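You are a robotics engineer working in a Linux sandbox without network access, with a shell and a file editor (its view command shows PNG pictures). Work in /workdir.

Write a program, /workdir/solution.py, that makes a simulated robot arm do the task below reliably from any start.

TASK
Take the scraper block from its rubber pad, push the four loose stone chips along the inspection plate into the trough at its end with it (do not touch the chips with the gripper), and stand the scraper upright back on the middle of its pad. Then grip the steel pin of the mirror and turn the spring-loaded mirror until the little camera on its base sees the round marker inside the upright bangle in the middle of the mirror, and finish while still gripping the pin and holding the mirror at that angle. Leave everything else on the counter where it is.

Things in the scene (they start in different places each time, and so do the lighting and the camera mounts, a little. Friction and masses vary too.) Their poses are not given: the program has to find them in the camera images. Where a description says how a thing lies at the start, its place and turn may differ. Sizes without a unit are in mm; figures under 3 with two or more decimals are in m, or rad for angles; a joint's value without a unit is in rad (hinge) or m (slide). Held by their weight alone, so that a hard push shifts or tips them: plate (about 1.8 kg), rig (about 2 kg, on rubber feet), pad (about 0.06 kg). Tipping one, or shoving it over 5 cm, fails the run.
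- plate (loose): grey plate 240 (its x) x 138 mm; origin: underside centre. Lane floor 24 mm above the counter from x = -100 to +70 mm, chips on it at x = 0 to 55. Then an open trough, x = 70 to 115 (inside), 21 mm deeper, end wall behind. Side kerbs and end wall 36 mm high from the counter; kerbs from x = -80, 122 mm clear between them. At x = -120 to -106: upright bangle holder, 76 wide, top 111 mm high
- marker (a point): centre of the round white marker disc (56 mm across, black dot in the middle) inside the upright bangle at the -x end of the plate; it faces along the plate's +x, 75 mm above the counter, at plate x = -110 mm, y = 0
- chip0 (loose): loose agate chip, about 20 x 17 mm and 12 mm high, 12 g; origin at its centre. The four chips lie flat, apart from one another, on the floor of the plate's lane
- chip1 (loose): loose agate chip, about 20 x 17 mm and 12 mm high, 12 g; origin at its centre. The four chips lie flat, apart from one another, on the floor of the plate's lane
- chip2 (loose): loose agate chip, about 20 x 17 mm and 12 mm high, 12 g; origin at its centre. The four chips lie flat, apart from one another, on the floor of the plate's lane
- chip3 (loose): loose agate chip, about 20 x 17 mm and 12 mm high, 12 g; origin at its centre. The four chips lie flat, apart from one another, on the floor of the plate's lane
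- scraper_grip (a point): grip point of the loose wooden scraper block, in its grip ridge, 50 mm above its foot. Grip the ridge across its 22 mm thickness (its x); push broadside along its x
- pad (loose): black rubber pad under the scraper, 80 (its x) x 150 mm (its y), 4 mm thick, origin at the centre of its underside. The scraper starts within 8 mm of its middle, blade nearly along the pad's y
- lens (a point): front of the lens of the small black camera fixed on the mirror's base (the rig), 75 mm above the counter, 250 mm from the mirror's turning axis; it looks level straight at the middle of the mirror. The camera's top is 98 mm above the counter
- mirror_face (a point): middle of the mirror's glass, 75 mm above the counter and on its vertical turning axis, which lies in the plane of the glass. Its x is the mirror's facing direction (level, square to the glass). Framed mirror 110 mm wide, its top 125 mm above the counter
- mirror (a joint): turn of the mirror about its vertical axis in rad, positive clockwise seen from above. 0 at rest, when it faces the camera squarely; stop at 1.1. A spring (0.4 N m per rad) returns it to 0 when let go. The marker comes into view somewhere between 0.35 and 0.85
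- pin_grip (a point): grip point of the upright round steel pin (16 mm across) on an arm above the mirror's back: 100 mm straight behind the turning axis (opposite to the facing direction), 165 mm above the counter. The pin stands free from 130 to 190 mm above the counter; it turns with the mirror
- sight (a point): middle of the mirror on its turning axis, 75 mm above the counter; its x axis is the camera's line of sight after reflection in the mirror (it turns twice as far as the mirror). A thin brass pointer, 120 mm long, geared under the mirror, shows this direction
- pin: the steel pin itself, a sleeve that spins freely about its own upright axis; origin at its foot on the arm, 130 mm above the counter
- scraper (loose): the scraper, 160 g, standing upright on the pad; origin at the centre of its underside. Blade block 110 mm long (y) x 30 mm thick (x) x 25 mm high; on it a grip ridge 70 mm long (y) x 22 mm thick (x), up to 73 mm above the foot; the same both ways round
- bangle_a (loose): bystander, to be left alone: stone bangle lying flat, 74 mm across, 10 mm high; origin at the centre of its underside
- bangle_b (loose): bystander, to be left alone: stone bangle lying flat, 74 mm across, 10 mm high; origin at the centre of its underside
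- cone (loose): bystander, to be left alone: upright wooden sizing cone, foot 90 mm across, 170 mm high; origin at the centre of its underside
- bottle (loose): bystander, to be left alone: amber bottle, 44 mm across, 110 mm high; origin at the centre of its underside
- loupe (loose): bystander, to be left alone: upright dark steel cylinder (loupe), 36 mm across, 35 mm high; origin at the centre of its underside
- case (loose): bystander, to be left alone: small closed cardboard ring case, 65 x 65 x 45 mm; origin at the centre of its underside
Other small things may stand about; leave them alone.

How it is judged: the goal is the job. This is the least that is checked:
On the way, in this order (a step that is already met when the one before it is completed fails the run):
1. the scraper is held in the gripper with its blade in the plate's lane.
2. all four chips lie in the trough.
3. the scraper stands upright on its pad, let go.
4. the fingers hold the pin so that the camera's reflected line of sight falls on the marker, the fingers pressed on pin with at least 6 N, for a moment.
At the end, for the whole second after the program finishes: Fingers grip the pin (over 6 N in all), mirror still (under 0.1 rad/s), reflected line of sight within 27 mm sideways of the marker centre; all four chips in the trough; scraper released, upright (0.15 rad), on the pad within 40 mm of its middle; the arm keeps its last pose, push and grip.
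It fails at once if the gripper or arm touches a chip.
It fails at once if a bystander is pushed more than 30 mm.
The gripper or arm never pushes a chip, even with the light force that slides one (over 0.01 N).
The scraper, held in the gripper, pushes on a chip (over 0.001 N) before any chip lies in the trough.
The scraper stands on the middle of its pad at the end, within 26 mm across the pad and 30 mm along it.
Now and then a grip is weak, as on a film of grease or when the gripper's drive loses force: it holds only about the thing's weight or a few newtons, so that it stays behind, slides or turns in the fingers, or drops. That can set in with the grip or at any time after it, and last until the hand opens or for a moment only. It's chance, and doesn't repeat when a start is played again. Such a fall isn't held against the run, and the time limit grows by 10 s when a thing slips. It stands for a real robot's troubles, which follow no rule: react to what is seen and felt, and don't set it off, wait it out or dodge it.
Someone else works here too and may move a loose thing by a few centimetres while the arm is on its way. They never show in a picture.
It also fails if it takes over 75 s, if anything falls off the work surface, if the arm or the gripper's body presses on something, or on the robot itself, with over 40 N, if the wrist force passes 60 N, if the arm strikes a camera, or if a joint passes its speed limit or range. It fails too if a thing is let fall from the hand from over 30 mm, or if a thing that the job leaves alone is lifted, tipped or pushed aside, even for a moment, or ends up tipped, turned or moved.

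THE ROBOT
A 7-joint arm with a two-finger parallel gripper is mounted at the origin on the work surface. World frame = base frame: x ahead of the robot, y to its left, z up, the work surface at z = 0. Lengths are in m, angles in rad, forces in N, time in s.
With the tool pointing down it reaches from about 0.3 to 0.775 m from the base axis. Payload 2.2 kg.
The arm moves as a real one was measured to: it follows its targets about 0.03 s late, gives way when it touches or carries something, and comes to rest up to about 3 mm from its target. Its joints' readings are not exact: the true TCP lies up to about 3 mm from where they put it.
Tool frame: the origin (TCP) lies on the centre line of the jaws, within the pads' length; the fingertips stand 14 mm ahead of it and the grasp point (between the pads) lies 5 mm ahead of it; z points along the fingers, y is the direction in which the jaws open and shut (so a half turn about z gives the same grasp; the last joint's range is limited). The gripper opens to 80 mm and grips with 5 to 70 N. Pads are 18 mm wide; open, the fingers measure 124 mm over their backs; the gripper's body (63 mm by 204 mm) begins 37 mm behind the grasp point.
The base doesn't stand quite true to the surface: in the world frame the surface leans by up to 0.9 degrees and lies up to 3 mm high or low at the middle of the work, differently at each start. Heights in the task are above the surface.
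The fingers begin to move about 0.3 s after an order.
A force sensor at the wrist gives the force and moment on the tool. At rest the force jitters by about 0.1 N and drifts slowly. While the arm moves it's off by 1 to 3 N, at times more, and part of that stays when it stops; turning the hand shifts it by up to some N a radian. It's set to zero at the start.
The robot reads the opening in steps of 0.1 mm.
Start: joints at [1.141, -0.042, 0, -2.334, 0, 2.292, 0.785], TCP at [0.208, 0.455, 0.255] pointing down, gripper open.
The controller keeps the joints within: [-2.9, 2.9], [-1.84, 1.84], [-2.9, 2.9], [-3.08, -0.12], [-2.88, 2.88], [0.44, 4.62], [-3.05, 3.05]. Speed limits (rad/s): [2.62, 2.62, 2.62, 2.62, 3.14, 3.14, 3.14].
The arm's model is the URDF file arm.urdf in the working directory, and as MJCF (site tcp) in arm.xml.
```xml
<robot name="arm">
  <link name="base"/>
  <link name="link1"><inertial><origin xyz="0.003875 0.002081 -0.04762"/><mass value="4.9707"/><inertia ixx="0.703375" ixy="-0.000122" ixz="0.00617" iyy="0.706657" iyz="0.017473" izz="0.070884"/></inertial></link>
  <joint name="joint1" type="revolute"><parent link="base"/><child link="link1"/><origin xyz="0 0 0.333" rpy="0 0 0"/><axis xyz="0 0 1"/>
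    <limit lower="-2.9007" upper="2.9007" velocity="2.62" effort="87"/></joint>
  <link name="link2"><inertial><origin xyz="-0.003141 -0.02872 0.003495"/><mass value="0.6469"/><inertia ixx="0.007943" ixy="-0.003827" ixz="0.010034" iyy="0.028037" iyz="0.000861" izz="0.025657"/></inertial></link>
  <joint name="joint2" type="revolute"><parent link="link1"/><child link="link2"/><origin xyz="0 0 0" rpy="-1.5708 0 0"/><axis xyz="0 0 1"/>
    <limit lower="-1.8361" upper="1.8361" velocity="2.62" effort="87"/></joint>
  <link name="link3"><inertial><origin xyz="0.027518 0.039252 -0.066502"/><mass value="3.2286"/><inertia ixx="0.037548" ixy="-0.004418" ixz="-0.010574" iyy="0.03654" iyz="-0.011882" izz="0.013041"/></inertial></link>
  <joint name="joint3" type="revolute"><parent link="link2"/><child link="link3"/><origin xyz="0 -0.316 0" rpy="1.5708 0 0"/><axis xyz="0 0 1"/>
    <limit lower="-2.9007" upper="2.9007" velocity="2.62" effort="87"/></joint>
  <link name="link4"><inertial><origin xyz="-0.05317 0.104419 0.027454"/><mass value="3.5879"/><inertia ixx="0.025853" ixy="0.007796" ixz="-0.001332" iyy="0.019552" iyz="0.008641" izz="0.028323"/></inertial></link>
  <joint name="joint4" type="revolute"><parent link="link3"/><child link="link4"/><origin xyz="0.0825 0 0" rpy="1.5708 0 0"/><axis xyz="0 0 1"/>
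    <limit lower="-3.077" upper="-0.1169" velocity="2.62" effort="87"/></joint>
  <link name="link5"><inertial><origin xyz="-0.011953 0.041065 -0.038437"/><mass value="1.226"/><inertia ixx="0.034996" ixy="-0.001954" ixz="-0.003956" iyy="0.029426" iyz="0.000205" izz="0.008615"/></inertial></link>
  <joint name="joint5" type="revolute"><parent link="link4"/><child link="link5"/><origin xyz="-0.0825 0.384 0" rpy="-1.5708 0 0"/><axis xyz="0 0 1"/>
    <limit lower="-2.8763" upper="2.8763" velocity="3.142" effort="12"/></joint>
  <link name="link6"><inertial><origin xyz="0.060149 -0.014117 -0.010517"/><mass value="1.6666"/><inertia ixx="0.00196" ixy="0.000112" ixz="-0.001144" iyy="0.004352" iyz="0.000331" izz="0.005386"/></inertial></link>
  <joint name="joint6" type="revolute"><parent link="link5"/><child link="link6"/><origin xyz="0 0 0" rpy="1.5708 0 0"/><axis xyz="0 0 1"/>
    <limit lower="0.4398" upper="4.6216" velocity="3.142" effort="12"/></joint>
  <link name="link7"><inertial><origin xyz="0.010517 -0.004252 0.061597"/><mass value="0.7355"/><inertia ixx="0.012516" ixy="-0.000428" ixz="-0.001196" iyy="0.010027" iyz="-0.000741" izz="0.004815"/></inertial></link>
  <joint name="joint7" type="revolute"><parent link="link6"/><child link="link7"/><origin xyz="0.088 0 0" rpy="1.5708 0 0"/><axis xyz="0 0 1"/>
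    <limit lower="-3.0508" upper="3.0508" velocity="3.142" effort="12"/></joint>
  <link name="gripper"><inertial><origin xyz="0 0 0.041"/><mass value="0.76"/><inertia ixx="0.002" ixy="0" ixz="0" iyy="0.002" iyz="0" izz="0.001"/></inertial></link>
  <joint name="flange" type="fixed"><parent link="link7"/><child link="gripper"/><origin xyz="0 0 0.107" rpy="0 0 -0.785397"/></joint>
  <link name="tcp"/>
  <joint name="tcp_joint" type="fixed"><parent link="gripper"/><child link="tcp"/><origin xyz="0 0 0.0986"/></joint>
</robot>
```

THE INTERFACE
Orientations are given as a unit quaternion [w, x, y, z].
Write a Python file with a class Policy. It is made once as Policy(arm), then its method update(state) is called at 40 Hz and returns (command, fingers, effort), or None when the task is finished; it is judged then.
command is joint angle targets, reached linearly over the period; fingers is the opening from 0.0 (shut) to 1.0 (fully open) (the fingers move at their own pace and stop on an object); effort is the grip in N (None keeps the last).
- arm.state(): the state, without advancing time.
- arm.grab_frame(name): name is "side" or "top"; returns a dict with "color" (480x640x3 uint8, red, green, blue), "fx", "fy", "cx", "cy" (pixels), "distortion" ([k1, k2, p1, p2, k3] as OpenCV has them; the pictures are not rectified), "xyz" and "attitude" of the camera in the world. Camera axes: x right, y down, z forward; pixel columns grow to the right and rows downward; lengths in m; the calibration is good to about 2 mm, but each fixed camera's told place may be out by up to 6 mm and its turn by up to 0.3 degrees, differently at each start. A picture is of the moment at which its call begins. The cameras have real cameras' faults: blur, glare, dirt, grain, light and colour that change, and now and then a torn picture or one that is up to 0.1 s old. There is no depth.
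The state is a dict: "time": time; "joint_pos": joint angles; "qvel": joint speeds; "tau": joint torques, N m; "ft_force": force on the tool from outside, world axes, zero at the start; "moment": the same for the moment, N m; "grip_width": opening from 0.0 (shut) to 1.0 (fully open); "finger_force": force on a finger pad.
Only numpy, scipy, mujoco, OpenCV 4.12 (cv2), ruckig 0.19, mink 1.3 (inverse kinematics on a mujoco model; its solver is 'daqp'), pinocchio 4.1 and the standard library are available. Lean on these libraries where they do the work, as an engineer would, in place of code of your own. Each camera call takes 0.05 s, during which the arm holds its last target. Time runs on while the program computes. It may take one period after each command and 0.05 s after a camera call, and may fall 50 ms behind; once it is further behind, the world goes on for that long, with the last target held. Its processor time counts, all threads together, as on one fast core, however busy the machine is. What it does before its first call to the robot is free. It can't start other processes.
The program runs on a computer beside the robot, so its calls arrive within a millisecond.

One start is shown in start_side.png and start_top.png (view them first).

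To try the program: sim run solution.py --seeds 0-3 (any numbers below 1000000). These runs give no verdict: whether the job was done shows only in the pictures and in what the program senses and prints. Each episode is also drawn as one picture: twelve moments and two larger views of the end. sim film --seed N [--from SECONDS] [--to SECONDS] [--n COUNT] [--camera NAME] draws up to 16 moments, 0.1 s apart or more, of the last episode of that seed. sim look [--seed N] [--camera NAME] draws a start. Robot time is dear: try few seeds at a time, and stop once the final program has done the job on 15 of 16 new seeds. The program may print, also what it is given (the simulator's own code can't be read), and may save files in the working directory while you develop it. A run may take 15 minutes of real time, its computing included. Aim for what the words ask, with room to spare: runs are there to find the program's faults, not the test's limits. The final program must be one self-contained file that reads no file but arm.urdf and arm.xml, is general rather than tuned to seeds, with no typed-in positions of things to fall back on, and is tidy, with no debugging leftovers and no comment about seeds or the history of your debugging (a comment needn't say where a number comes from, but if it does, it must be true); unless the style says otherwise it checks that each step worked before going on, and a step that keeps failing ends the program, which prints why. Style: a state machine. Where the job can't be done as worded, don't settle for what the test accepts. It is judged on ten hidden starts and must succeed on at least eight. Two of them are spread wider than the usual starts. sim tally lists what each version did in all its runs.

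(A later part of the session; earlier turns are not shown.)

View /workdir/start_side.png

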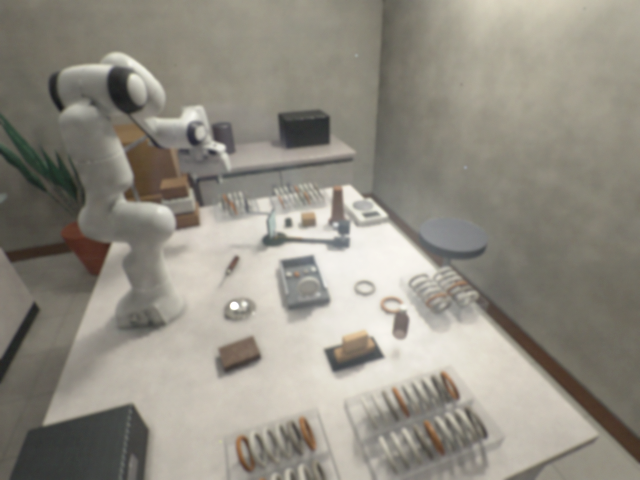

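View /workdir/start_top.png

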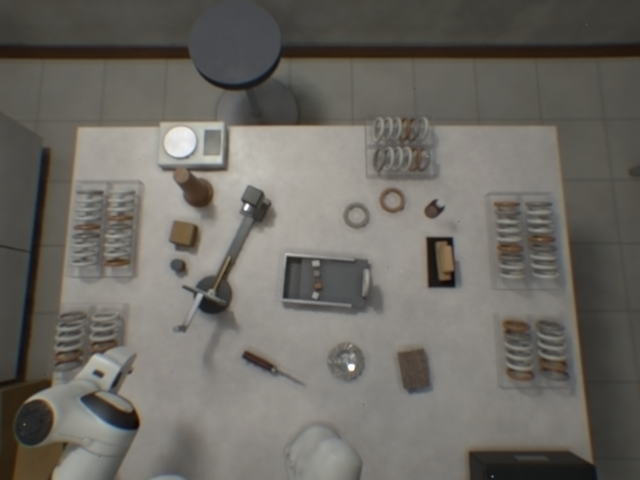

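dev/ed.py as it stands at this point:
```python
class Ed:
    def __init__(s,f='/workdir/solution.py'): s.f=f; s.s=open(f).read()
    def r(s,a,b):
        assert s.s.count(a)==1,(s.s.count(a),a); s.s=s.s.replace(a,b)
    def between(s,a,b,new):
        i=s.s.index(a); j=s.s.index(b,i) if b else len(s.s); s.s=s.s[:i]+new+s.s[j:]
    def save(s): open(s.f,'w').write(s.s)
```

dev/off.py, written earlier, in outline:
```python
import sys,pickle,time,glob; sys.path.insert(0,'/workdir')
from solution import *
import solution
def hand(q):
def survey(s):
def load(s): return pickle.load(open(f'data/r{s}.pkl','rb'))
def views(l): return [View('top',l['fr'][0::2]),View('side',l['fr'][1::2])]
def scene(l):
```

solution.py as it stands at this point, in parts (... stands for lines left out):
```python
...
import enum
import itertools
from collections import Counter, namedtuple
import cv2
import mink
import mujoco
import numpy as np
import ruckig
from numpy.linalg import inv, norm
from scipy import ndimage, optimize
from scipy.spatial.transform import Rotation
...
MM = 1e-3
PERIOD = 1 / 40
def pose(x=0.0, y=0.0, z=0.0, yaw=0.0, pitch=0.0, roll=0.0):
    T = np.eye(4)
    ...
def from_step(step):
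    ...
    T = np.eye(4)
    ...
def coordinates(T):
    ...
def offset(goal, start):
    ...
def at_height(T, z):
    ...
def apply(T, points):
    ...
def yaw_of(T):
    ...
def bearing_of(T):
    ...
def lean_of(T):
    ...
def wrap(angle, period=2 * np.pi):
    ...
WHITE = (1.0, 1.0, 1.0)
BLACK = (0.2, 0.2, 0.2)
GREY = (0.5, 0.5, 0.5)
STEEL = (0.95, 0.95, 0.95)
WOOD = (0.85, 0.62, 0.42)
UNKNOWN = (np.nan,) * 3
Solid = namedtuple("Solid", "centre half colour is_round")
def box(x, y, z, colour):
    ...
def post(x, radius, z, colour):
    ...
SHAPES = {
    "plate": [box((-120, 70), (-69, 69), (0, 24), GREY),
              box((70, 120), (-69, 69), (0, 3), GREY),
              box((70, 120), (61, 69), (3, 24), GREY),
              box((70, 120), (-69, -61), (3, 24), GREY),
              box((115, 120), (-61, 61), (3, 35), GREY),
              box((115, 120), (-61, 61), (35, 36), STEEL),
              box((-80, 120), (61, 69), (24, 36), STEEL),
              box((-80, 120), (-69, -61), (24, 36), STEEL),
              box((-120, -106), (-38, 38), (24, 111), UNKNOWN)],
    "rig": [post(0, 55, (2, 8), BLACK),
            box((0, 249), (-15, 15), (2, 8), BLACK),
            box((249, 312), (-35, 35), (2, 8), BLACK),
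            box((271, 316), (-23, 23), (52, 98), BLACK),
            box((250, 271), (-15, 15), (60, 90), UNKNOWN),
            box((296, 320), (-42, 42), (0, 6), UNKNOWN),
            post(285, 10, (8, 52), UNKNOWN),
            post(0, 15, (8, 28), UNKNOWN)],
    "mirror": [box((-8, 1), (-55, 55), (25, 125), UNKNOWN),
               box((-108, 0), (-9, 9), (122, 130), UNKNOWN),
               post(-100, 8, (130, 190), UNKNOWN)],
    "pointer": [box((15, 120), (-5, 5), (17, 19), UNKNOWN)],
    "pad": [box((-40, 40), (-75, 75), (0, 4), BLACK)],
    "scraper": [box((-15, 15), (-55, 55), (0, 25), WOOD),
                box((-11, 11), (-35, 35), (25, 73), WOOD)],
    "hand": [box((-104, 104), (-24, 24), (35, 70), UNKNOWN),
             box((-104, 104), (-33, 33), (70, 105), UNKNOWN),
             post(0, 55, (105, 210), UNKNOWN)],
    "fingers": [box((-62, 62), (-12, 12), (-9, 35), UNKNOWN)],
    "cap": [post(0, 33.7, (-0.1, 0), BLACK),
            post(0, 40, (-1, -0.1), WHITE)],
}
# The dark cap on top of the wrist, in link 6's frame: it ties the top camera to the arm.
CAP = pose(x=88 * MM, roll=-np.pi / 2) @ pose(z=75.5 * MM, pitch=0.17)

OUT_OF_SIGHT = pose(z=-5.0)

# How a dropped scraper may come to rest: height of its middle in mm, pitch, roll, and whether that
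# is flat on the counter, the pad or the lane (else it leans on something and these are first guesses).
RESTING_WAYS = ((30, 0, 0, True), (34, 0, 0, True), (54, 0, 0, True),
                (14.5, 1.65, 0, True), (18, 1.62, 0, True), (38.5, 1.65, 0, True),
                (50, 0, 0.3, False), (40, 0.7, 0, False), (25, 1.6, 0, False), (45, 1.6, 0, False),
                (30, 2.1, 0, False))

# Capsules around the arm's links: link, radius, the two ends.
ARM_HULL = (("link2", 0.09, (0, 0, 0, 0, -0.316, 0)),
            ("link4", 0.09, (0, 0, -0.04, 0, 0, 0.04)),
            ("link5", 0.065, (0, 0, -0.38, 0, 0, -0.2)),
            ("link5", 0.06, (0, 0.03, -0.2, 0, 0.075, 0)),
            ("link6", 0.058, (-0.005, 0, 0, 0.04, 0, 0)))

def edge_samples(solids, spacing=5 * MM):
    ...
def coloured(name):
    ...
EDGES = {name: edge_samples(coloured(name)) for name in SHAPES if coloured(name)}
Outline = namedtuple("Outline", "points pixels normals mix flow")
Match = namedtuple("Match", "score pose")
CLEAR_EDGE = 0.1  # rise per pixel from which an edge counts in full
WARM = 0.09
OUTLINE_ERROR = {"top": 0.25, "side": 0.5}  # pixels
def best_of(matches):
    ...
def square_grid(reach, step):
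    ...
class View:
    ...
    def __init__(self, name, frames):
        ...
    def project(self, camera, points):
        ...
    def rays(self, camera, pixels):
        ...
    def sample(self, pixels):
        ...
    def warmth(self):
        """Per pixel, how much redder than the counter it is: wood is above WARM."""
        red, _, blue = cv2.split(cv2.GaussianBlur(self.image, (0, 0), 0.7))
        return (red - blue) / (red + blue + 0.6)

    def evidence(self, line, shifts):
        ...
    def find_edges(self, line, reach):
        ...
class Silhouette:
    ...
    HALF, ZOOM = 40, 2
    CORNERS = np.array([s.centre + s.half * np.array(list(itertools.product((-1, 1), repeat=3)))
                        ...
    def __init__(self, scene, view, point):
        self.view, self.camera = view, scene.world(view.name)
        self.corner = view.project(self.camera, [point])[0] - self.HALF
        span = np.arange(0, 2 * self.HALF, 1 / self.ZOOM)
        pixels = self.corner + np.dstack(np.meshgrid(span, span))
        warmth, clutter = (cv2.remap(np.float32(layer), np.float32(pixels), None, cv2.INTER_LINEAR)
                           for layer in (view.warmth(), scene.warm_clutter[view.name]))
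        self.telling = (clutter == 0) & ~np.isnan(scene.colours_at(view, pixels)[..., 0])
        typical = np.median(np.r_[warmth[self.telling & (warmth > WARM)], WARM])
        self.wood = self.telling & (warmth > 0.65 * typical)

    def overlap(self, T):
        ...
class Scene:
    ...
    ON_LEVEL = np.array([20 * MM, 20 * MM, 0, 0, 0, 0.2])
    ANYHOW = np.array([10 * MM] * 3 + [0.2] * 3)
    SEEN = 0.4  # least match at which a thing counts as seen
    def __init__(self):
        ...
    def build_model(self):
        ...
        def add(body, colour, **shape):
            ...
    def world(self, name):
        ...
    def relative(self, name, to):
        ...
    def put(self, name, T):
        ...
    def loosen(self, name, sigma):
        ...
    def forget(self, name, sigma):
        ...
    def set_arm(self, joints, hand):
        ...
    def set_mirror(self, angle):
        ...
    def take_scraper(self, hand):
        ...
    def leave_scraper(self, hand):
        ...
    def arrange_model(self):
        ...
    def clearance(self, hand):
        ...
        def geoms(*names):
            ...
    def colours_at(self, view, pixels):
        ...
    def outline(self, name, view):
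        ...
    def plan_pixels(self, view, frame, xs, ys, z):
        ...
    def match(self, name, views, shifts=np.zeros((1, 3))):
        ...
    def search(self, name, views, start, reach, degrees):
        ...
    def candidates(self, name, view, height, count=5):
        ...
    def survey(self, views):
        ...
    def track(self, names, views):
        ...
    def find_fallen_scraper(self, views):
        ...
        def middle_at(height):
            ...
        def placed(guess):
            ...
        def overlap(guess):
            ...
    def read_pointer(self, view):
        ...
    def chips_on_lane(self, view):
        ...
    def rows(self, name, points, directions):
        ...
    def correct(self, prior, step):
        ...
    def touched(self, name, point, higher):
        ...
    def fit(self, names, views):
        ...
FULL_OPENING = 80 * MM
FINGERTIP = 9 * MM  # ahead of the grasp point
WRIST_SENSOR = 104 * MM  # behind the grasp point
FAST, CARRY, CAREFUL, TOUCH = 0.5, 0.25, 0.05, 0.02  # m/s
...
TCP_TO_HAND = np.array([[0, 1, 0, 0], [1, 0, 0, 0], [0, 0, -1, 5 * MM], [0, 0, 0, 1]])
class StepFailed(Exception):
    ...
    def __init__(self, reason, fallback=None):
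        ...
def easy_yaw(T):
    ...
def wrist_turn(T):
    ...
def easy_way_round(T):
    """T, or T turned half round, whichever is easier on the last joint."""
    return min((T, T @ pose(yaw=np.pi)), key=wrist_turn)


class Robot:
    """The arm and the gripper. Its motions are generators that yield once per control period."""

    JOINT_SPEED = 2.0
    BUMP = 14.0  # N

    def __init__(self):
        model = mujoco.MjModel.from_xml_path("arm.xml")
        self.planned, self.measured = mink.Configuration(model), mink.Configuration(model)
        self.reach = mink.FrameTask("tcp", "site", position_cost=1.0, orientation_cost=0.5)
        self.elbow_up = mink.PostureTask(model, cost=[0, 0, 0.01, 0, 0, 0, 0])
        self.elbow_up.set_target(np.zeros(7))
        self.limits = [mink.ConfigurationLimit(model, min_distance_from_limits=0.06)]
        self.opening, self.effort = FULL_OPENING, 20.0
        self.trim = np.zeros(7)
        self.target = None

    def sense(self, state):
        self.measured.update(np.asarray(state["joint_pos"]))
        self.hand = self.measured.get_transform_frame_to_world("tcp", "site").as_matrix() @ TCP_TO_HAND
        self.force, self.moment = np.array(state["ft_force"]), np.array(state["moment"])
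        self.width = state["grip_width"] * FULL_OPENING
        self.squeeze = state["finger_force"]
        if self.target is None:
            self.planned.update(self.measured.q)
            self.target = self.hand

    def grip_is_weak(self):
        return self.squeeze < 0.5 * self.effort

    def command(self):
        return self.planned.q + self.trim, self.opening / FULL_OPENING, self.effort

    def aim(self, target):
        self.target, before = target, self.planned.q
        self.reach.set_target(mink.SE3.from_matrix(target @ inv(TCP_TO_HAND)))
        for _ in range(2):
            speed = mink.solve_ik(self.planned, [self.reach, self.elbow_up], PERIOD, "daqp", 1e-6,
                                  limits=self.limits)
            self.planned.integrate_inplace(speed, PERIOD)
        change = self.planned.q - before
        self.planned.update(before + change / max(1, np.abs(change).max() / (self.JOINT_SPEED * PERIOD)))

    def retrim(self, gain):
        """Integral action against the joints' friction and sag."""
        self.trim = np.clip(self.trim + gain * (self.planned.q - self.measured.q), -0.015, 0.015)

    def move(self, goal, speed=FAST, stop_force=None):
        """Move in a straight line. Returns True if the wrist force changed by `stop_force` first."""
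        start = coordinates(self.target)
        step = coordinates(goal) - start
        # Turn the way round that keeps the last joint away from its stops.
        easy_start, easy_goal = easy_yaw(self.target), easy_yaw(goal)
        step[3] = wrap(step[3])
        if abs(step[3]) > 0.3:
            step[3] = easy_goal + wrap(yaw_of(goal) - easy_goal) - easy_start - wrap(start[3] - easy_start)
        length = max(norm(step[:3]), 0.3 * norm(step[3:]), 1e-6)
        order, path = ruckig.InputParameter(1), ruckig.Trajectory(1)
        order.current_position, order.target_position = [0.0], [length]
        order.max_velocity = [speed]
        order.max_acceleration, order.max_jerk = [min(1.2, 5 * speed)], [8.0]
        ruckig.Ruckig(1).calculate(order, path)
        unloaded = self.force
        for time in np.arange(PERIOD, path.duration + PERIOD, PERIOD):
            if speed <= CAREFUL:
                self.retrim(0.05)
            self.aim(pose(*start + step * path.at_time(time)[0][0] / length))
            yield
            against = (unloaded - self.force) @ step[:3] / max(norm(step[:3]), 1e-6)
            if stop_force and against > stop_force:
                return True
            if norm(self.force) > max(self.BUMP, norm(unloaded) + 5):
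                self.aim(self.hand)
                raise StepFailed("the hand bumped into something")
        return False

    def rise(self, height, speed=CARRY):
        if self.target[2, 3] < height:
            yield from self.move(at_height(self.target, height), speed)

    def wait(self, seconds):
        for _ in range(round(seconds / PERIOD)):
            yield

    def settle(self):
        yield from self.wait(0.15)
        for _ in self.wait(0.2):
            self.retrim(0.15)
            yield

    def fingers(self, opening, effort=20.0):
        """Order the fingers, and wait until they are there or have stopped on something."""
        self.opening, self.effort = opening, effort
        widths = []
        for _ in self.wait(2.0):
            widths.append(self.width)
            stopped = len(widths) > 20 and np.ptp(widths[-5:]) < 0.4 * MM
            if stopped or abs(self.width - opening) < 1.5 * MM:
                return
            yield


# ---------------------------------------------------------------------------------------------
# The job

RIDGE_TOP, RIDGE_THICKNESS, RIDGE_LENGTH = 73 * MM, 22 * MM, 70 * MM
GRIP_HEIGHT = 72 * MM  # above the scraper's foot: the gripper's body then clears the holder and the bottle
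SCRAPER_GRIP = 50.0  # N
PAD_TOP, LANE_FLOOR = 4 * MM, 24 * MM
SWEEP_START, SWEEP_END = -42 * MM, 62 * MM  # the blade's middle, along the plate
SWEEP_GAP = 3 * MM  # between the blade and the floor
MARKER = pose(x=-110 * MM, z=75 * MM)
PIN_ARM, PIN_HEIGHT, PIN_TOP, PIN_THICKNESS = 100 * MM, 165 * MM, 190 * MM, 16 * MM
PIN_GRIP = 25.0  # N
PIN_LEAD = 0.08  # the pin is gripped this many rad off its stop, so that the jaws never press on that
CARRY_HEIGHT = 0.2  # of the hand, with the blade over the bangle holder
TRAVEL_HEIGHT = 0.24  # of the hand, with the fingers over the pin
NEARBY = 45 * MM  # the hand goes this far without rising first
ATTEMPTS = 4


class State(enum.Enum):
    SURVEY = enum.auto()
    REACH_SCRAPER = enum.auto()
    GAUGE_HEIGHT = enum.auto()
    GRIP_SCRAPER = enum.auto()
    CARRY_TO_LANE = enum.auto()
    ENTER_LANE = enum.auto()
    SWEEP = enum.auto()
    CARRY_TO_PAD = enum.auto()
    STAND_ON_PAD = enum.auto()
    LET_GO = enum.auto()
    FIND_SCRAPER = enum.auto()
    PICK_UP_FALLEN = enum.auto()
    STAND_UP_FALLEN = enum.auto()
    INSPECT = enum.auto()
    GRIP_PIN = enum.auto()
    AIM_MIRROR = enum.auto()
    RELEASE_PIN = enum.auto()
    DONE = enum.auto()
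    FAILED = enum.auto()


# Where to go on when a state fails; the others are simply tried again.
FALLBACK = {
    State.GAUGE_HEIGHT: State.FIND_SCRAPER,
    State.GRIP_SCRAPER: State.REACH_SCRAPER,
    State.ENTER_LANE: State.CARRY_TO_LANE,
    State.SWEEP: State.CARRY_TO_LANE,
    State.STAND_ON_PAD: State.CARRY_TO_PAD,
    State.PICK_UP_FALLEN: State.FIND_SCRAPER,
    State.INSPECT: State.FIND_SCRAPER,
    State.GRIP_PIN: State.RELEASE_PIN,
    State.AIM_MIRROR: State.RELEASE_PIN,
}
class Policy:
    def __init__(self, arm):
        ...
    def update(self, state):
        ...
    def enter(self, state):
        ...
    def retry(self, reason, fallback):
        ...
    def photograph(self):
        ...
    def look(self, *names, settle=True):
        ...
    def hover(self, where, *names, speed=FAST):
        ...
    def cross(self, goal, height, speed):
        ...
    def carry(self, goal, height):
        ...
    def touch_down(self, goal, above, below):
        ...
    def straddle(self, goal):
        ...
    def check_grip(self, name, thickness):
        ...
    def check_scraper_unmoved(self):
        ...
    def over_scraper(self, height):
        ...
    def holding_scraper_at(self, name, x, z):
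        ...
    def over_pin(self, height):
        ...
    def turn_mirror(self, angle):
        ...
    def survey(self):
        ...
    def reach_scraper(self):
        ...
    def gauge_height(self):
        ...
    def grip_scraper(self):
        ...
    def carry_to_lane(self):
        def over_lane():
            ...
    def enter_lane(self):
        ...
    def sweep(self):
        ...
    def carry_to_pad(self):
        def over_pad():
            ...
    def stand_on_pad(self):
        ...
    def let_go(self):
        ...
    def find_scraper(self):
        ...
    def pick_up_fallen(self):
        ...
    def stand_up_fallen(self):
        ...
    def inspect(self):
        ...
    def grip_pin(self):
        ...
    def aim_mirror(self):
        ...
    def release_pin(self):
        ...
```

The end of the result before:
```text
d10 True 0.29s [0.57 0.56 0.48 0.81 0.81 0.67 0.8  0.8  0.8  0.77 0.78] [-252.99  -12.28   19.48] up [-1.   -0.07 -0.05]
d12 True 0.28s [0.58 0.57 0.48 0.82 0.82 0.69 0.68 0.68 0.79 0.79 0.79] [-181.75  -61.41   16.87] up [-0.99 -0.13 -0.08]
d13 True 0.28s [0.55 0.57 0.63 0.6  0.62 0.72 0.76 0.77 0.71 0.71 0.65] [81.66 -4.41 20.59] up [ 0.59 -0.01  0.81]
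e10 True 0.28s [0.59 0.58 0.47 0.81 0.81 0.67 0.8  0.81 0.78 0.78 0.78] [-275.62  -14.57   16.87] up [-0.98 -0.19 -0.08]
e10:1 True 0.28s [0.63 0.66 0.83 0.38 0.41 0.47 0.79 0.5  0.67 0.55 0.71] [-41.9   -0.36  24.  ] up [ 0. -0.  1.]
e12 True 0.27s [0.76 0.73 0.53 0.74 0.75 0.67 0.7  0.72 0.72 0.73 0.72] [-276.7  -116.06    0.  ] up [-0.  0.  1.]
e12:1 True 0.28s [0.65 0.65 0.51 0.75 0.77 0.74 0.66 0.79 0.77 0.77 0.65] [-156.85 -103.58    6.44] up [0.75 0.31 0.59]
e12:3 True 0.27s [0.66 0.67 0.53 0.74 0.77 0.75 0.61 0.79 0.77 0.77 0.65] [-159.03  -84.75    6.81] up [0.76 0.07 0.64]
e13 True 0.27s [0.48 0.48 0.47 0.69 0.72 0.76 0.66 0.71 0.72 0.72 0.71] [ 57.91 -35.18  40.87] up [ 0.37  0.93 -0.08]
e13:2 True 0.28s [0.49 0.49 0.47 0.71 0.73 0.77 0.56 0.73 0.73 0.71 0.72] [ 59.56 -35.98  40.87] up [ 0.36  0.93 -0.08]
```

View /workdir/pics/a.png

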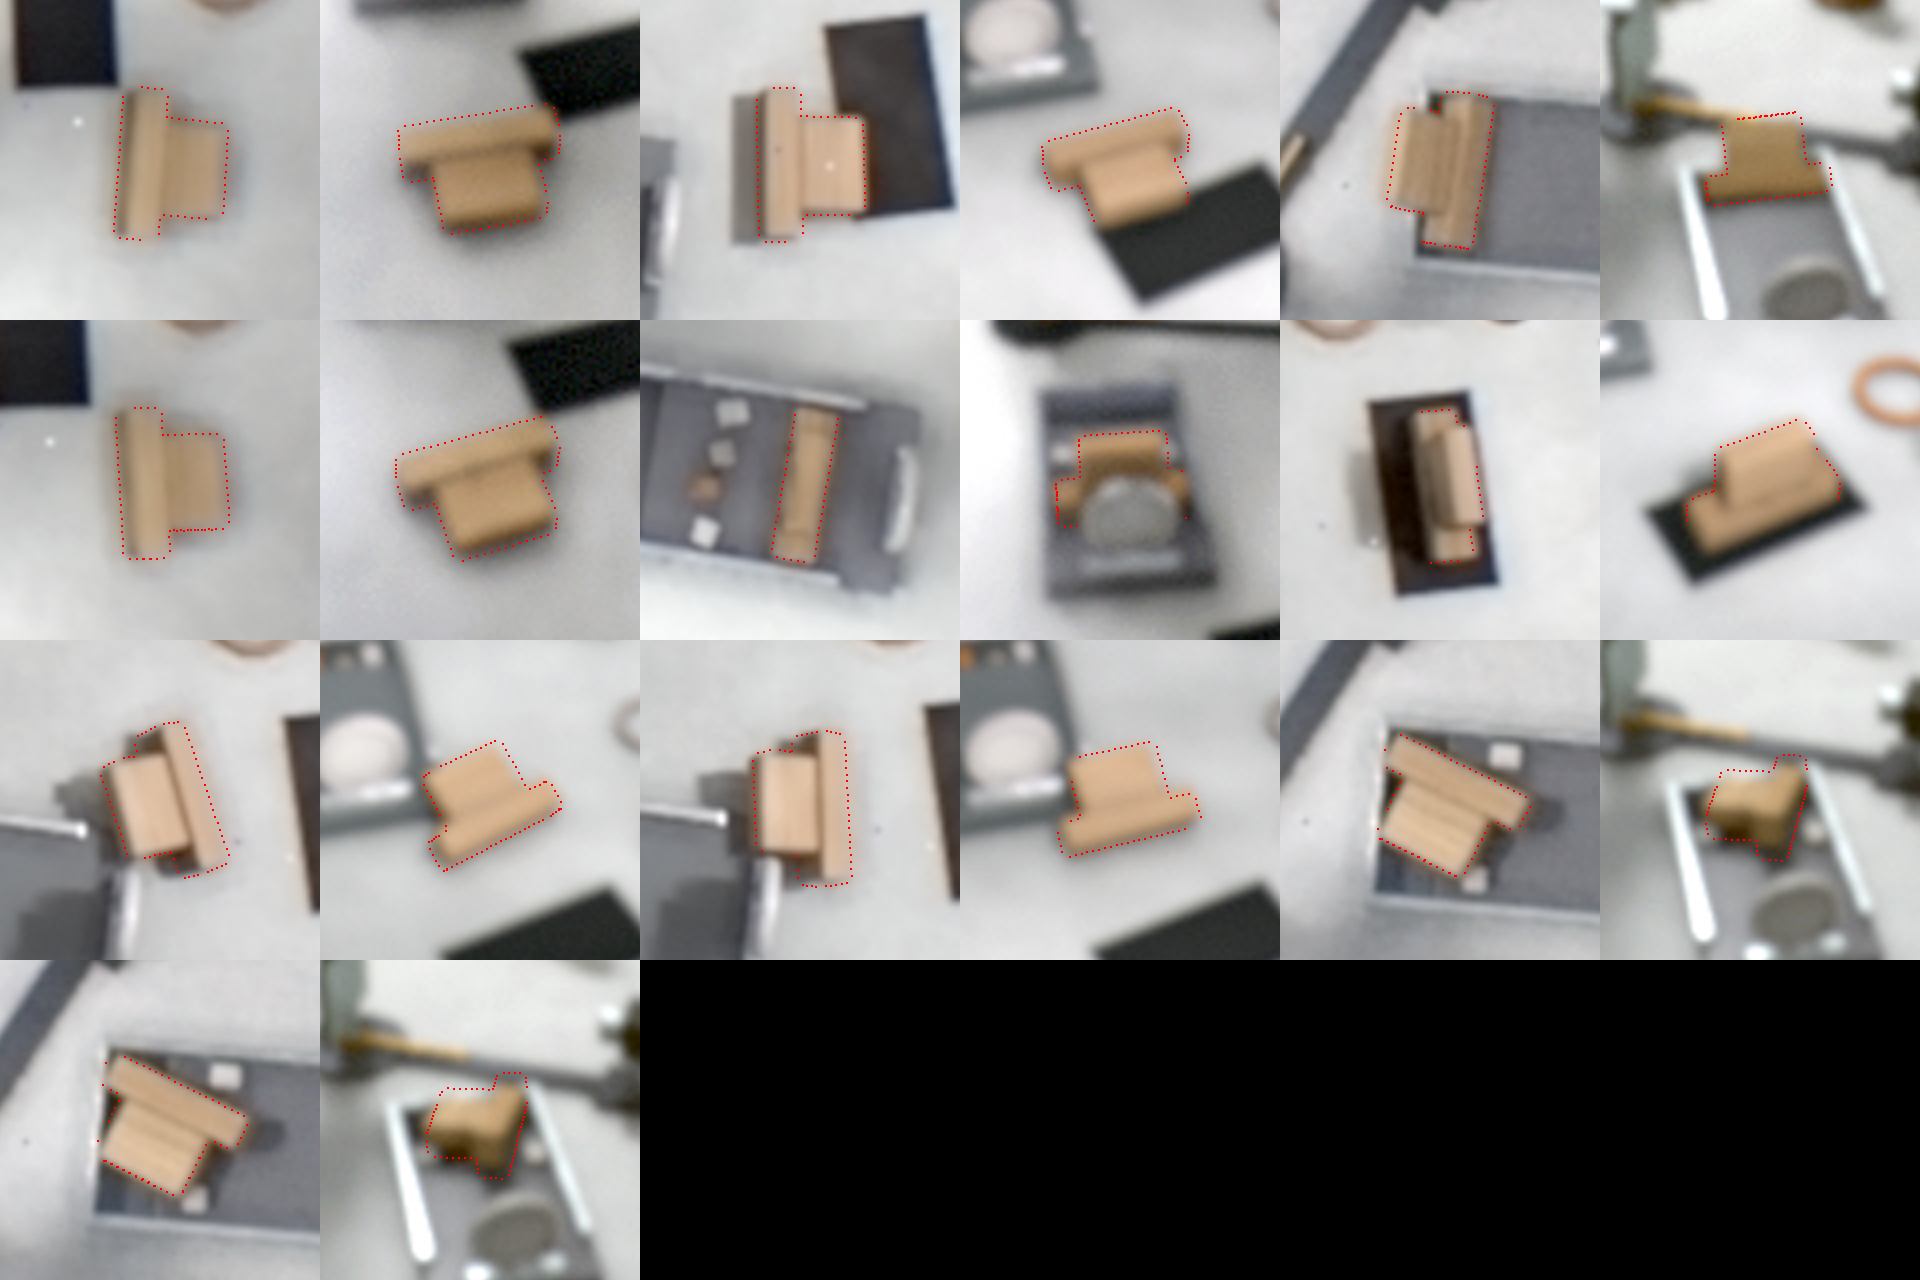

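```bash
cd /workdir; export OPENBLAS_NUM_THREADS=1; python3 - <<'E'
import sys; sys.path.insert(0,'dev')
from ed import Ed
e=Ed()
e.between("RESTING_WAYS = (","# Capsules",'''RESTING_WAYS = ((33, 0, 0, True), (54, 0, 0, True), (15, 1.64, 0, True), (38, 1.64, 0, True),
                (50, 0, 0.3, False), (40, 0.7, 0, False), (25, 1.6, 0, False), (45, 1.6, 0, False),
                (30, 2.1, 0, False))

''')
e.save()
E
cat > dev/c7.py <<'E'
from off import *
import types
from multiprocessing import Pool
src=open('solution.py').read()
D=[]
for s in range(16):
    sc,v,_=survey(s);D.append((sc,v))
for a in "e12 e10:1 d10 d12 d13 e10 e12:1 e12:3 e13".split():
    s,k=(a+':0').split(':')[:2]
    log,L=load(s); l=[l for l in L if l['state']=='FIND_SCRAPER'][int(k)]; sc=scene(l);v=views(l)
    s0=Scene();s0.set_arm(Q0,hand(Q0));s0.survey(views(L[0]));sc.warm_clutter=s0.warm_clutter;D.append((sc,v))
def job(c):
    m=types.ModuleType('m');exec(src.replace("0.65 * typical","%f * typical"%c[0]).replace("(red - blue) / (red + blue + 0.6)","(red-blue)/(red+blue+%f)*%f"%(c[1],(1.3+c[1])/1.9)),m.__dict__);o=[]
    for sc,v in D:
        keep=dict(sc.local),sc.cov.copy();sc.__class__=m.Scene
        for w in v:w.__class__=m.View
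        sc.fits=[Match(0,0)]*9;ok=sc.find_fallen_scraper(v);f=np.array([x.score for x in sc.fits]);o.append((f[0],f[0]-f[2:].max(),f.max(),lean_of(sc.local['scraper'])));sc.local,sc.cov=keep
    o=np.array(o);return '%s\n  upright %s\n  margin %s\n  others %s lean %s'%(c,o[:17,0],o[:17,1],o[17:,2],o[17:,3])
print(*Pool(4).map(job,[(a,b) for a in(.35,.45,.55) for b in(.6,2.5)]),sep='\n')
E
python3 dev/c7.py
```

```text
(0.35, 0.6)
  upright [0.79 0.83 0.73 0.8  0.58 0.76 0.64 0.65 0.66 0.77 0.77 0.62 0.69 0.76 0.8  0.68 0.69]
  margin [ 0.05  0.05 -0.01  0.04 -0.08  0.02 -0.02 -0.04 -0.08  0.05  0.04 -0.05 -0.05  0.05  0.04 -0.02 -0.04]
  others [0.87 0.89 0.83 0.82 0.9  0.77 0.77 0.76] lean [0.13 1.64 1.64 0.9  1.64 1.25 1.27 1.64]
(0.35, 2.5)
  upright [0.82 0.86 0.81 0.81 0.57 0.79 0.69 0.67 0.67 0.78 0.86 0.65 0.72 0.82 0.76 0.69 0.72]
  margin [ 0.05  0.04  0.05  0.02 -0.08  0.05  0.04 -0.02 -0.05 -0.01  0.03 -0.02 -0.02  0.02  0.04  0.02 -0.02]
  others [0.87 0.91 0.86 0.82 0.91 0.8  0.8  0.78] lean [0.1  1.64 1.64 0.87 1.64 1.16 1.29 1.64]
(0.45, 0.6)
  upright [0.85 0.93 0.79 0.83 0.6  0.82 0.68 0.69 0.68 0.8  0.82 0.67 0.72 0.82 0.87 0.71 0.72]
  margin [ 0.04  0.05  0.05  0.04 -0.08  0.04  0.02 -0.03 -0.07  0.02  0.01 -0.01 -0.03  0.05  0.04 -0.02 -0.02]
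  others [0.87 0.9  0.84 0.81 0.9  0.78 0.78 0.77] lean [0.1  1.64 1.64 0.81 1.64 1.14 1.36 1.64]
(0.45, 2.5)
  upright [0.88 0.92 0.89 0.88 0.61 0.83 0.78 0.73 0.71 0.84 0.89 0.7  0.81 0.87 0.84 0.73 0.8 ]
  margin [ 0.02  0.03  0.04  0.01 -0.07  0.04  0.02 -0.01 -0.05  0.    0.01  0.02  0.05  0.01  0.04  0.04  0.05]
  others [0.86 0.9  0.87 0.81 0.89 0.83 0.84 0.79] lean [0.07 1.64 1.64 0.82 1.64 1.13 1.02 1.64]
(0.55, 0.6)
  upright [0.89 0.9  0.84 0.85 0.61 0.86 0.72 0.72 0.7  0.82 0.86 0.71 0.73 0.84 0.89 0.72 0.73]
  margin [ 0.01  0.04  0.04  0.03 -0.08  0.03  0.01 -0.02 -0.06  0.01  0.02  0.02 -0.01  0.04  0.04  0.01 -0.01]
  others [0.86 0.86 0.85 0.79 0.86 0.78 0.78 0.77] lean [0.   1.64 1.64 0.7  1.64 0.98 1.02 1.64]
(0.55, 2.5)
  upright [0.88 0.88 0.9  0.86 0.65 0.84 0.82 0.78 0.72 0.84 0.89 0.74 0.87 0.86 0.84 0.72 0.86]
  margin [-0.    0.02  0.02  0.02 -0.03  0.02  0.    0.04 -0.03  0.01  0.03  0.04  0.06  0.01  0.03  0.05  0.04]
  others [0.86 0.85 0.86 0.79 0.85 0.82 0.81 0.78] lean [0.   1.64 1.64 0.69 1.64 0.96 0.88 1.64]
```

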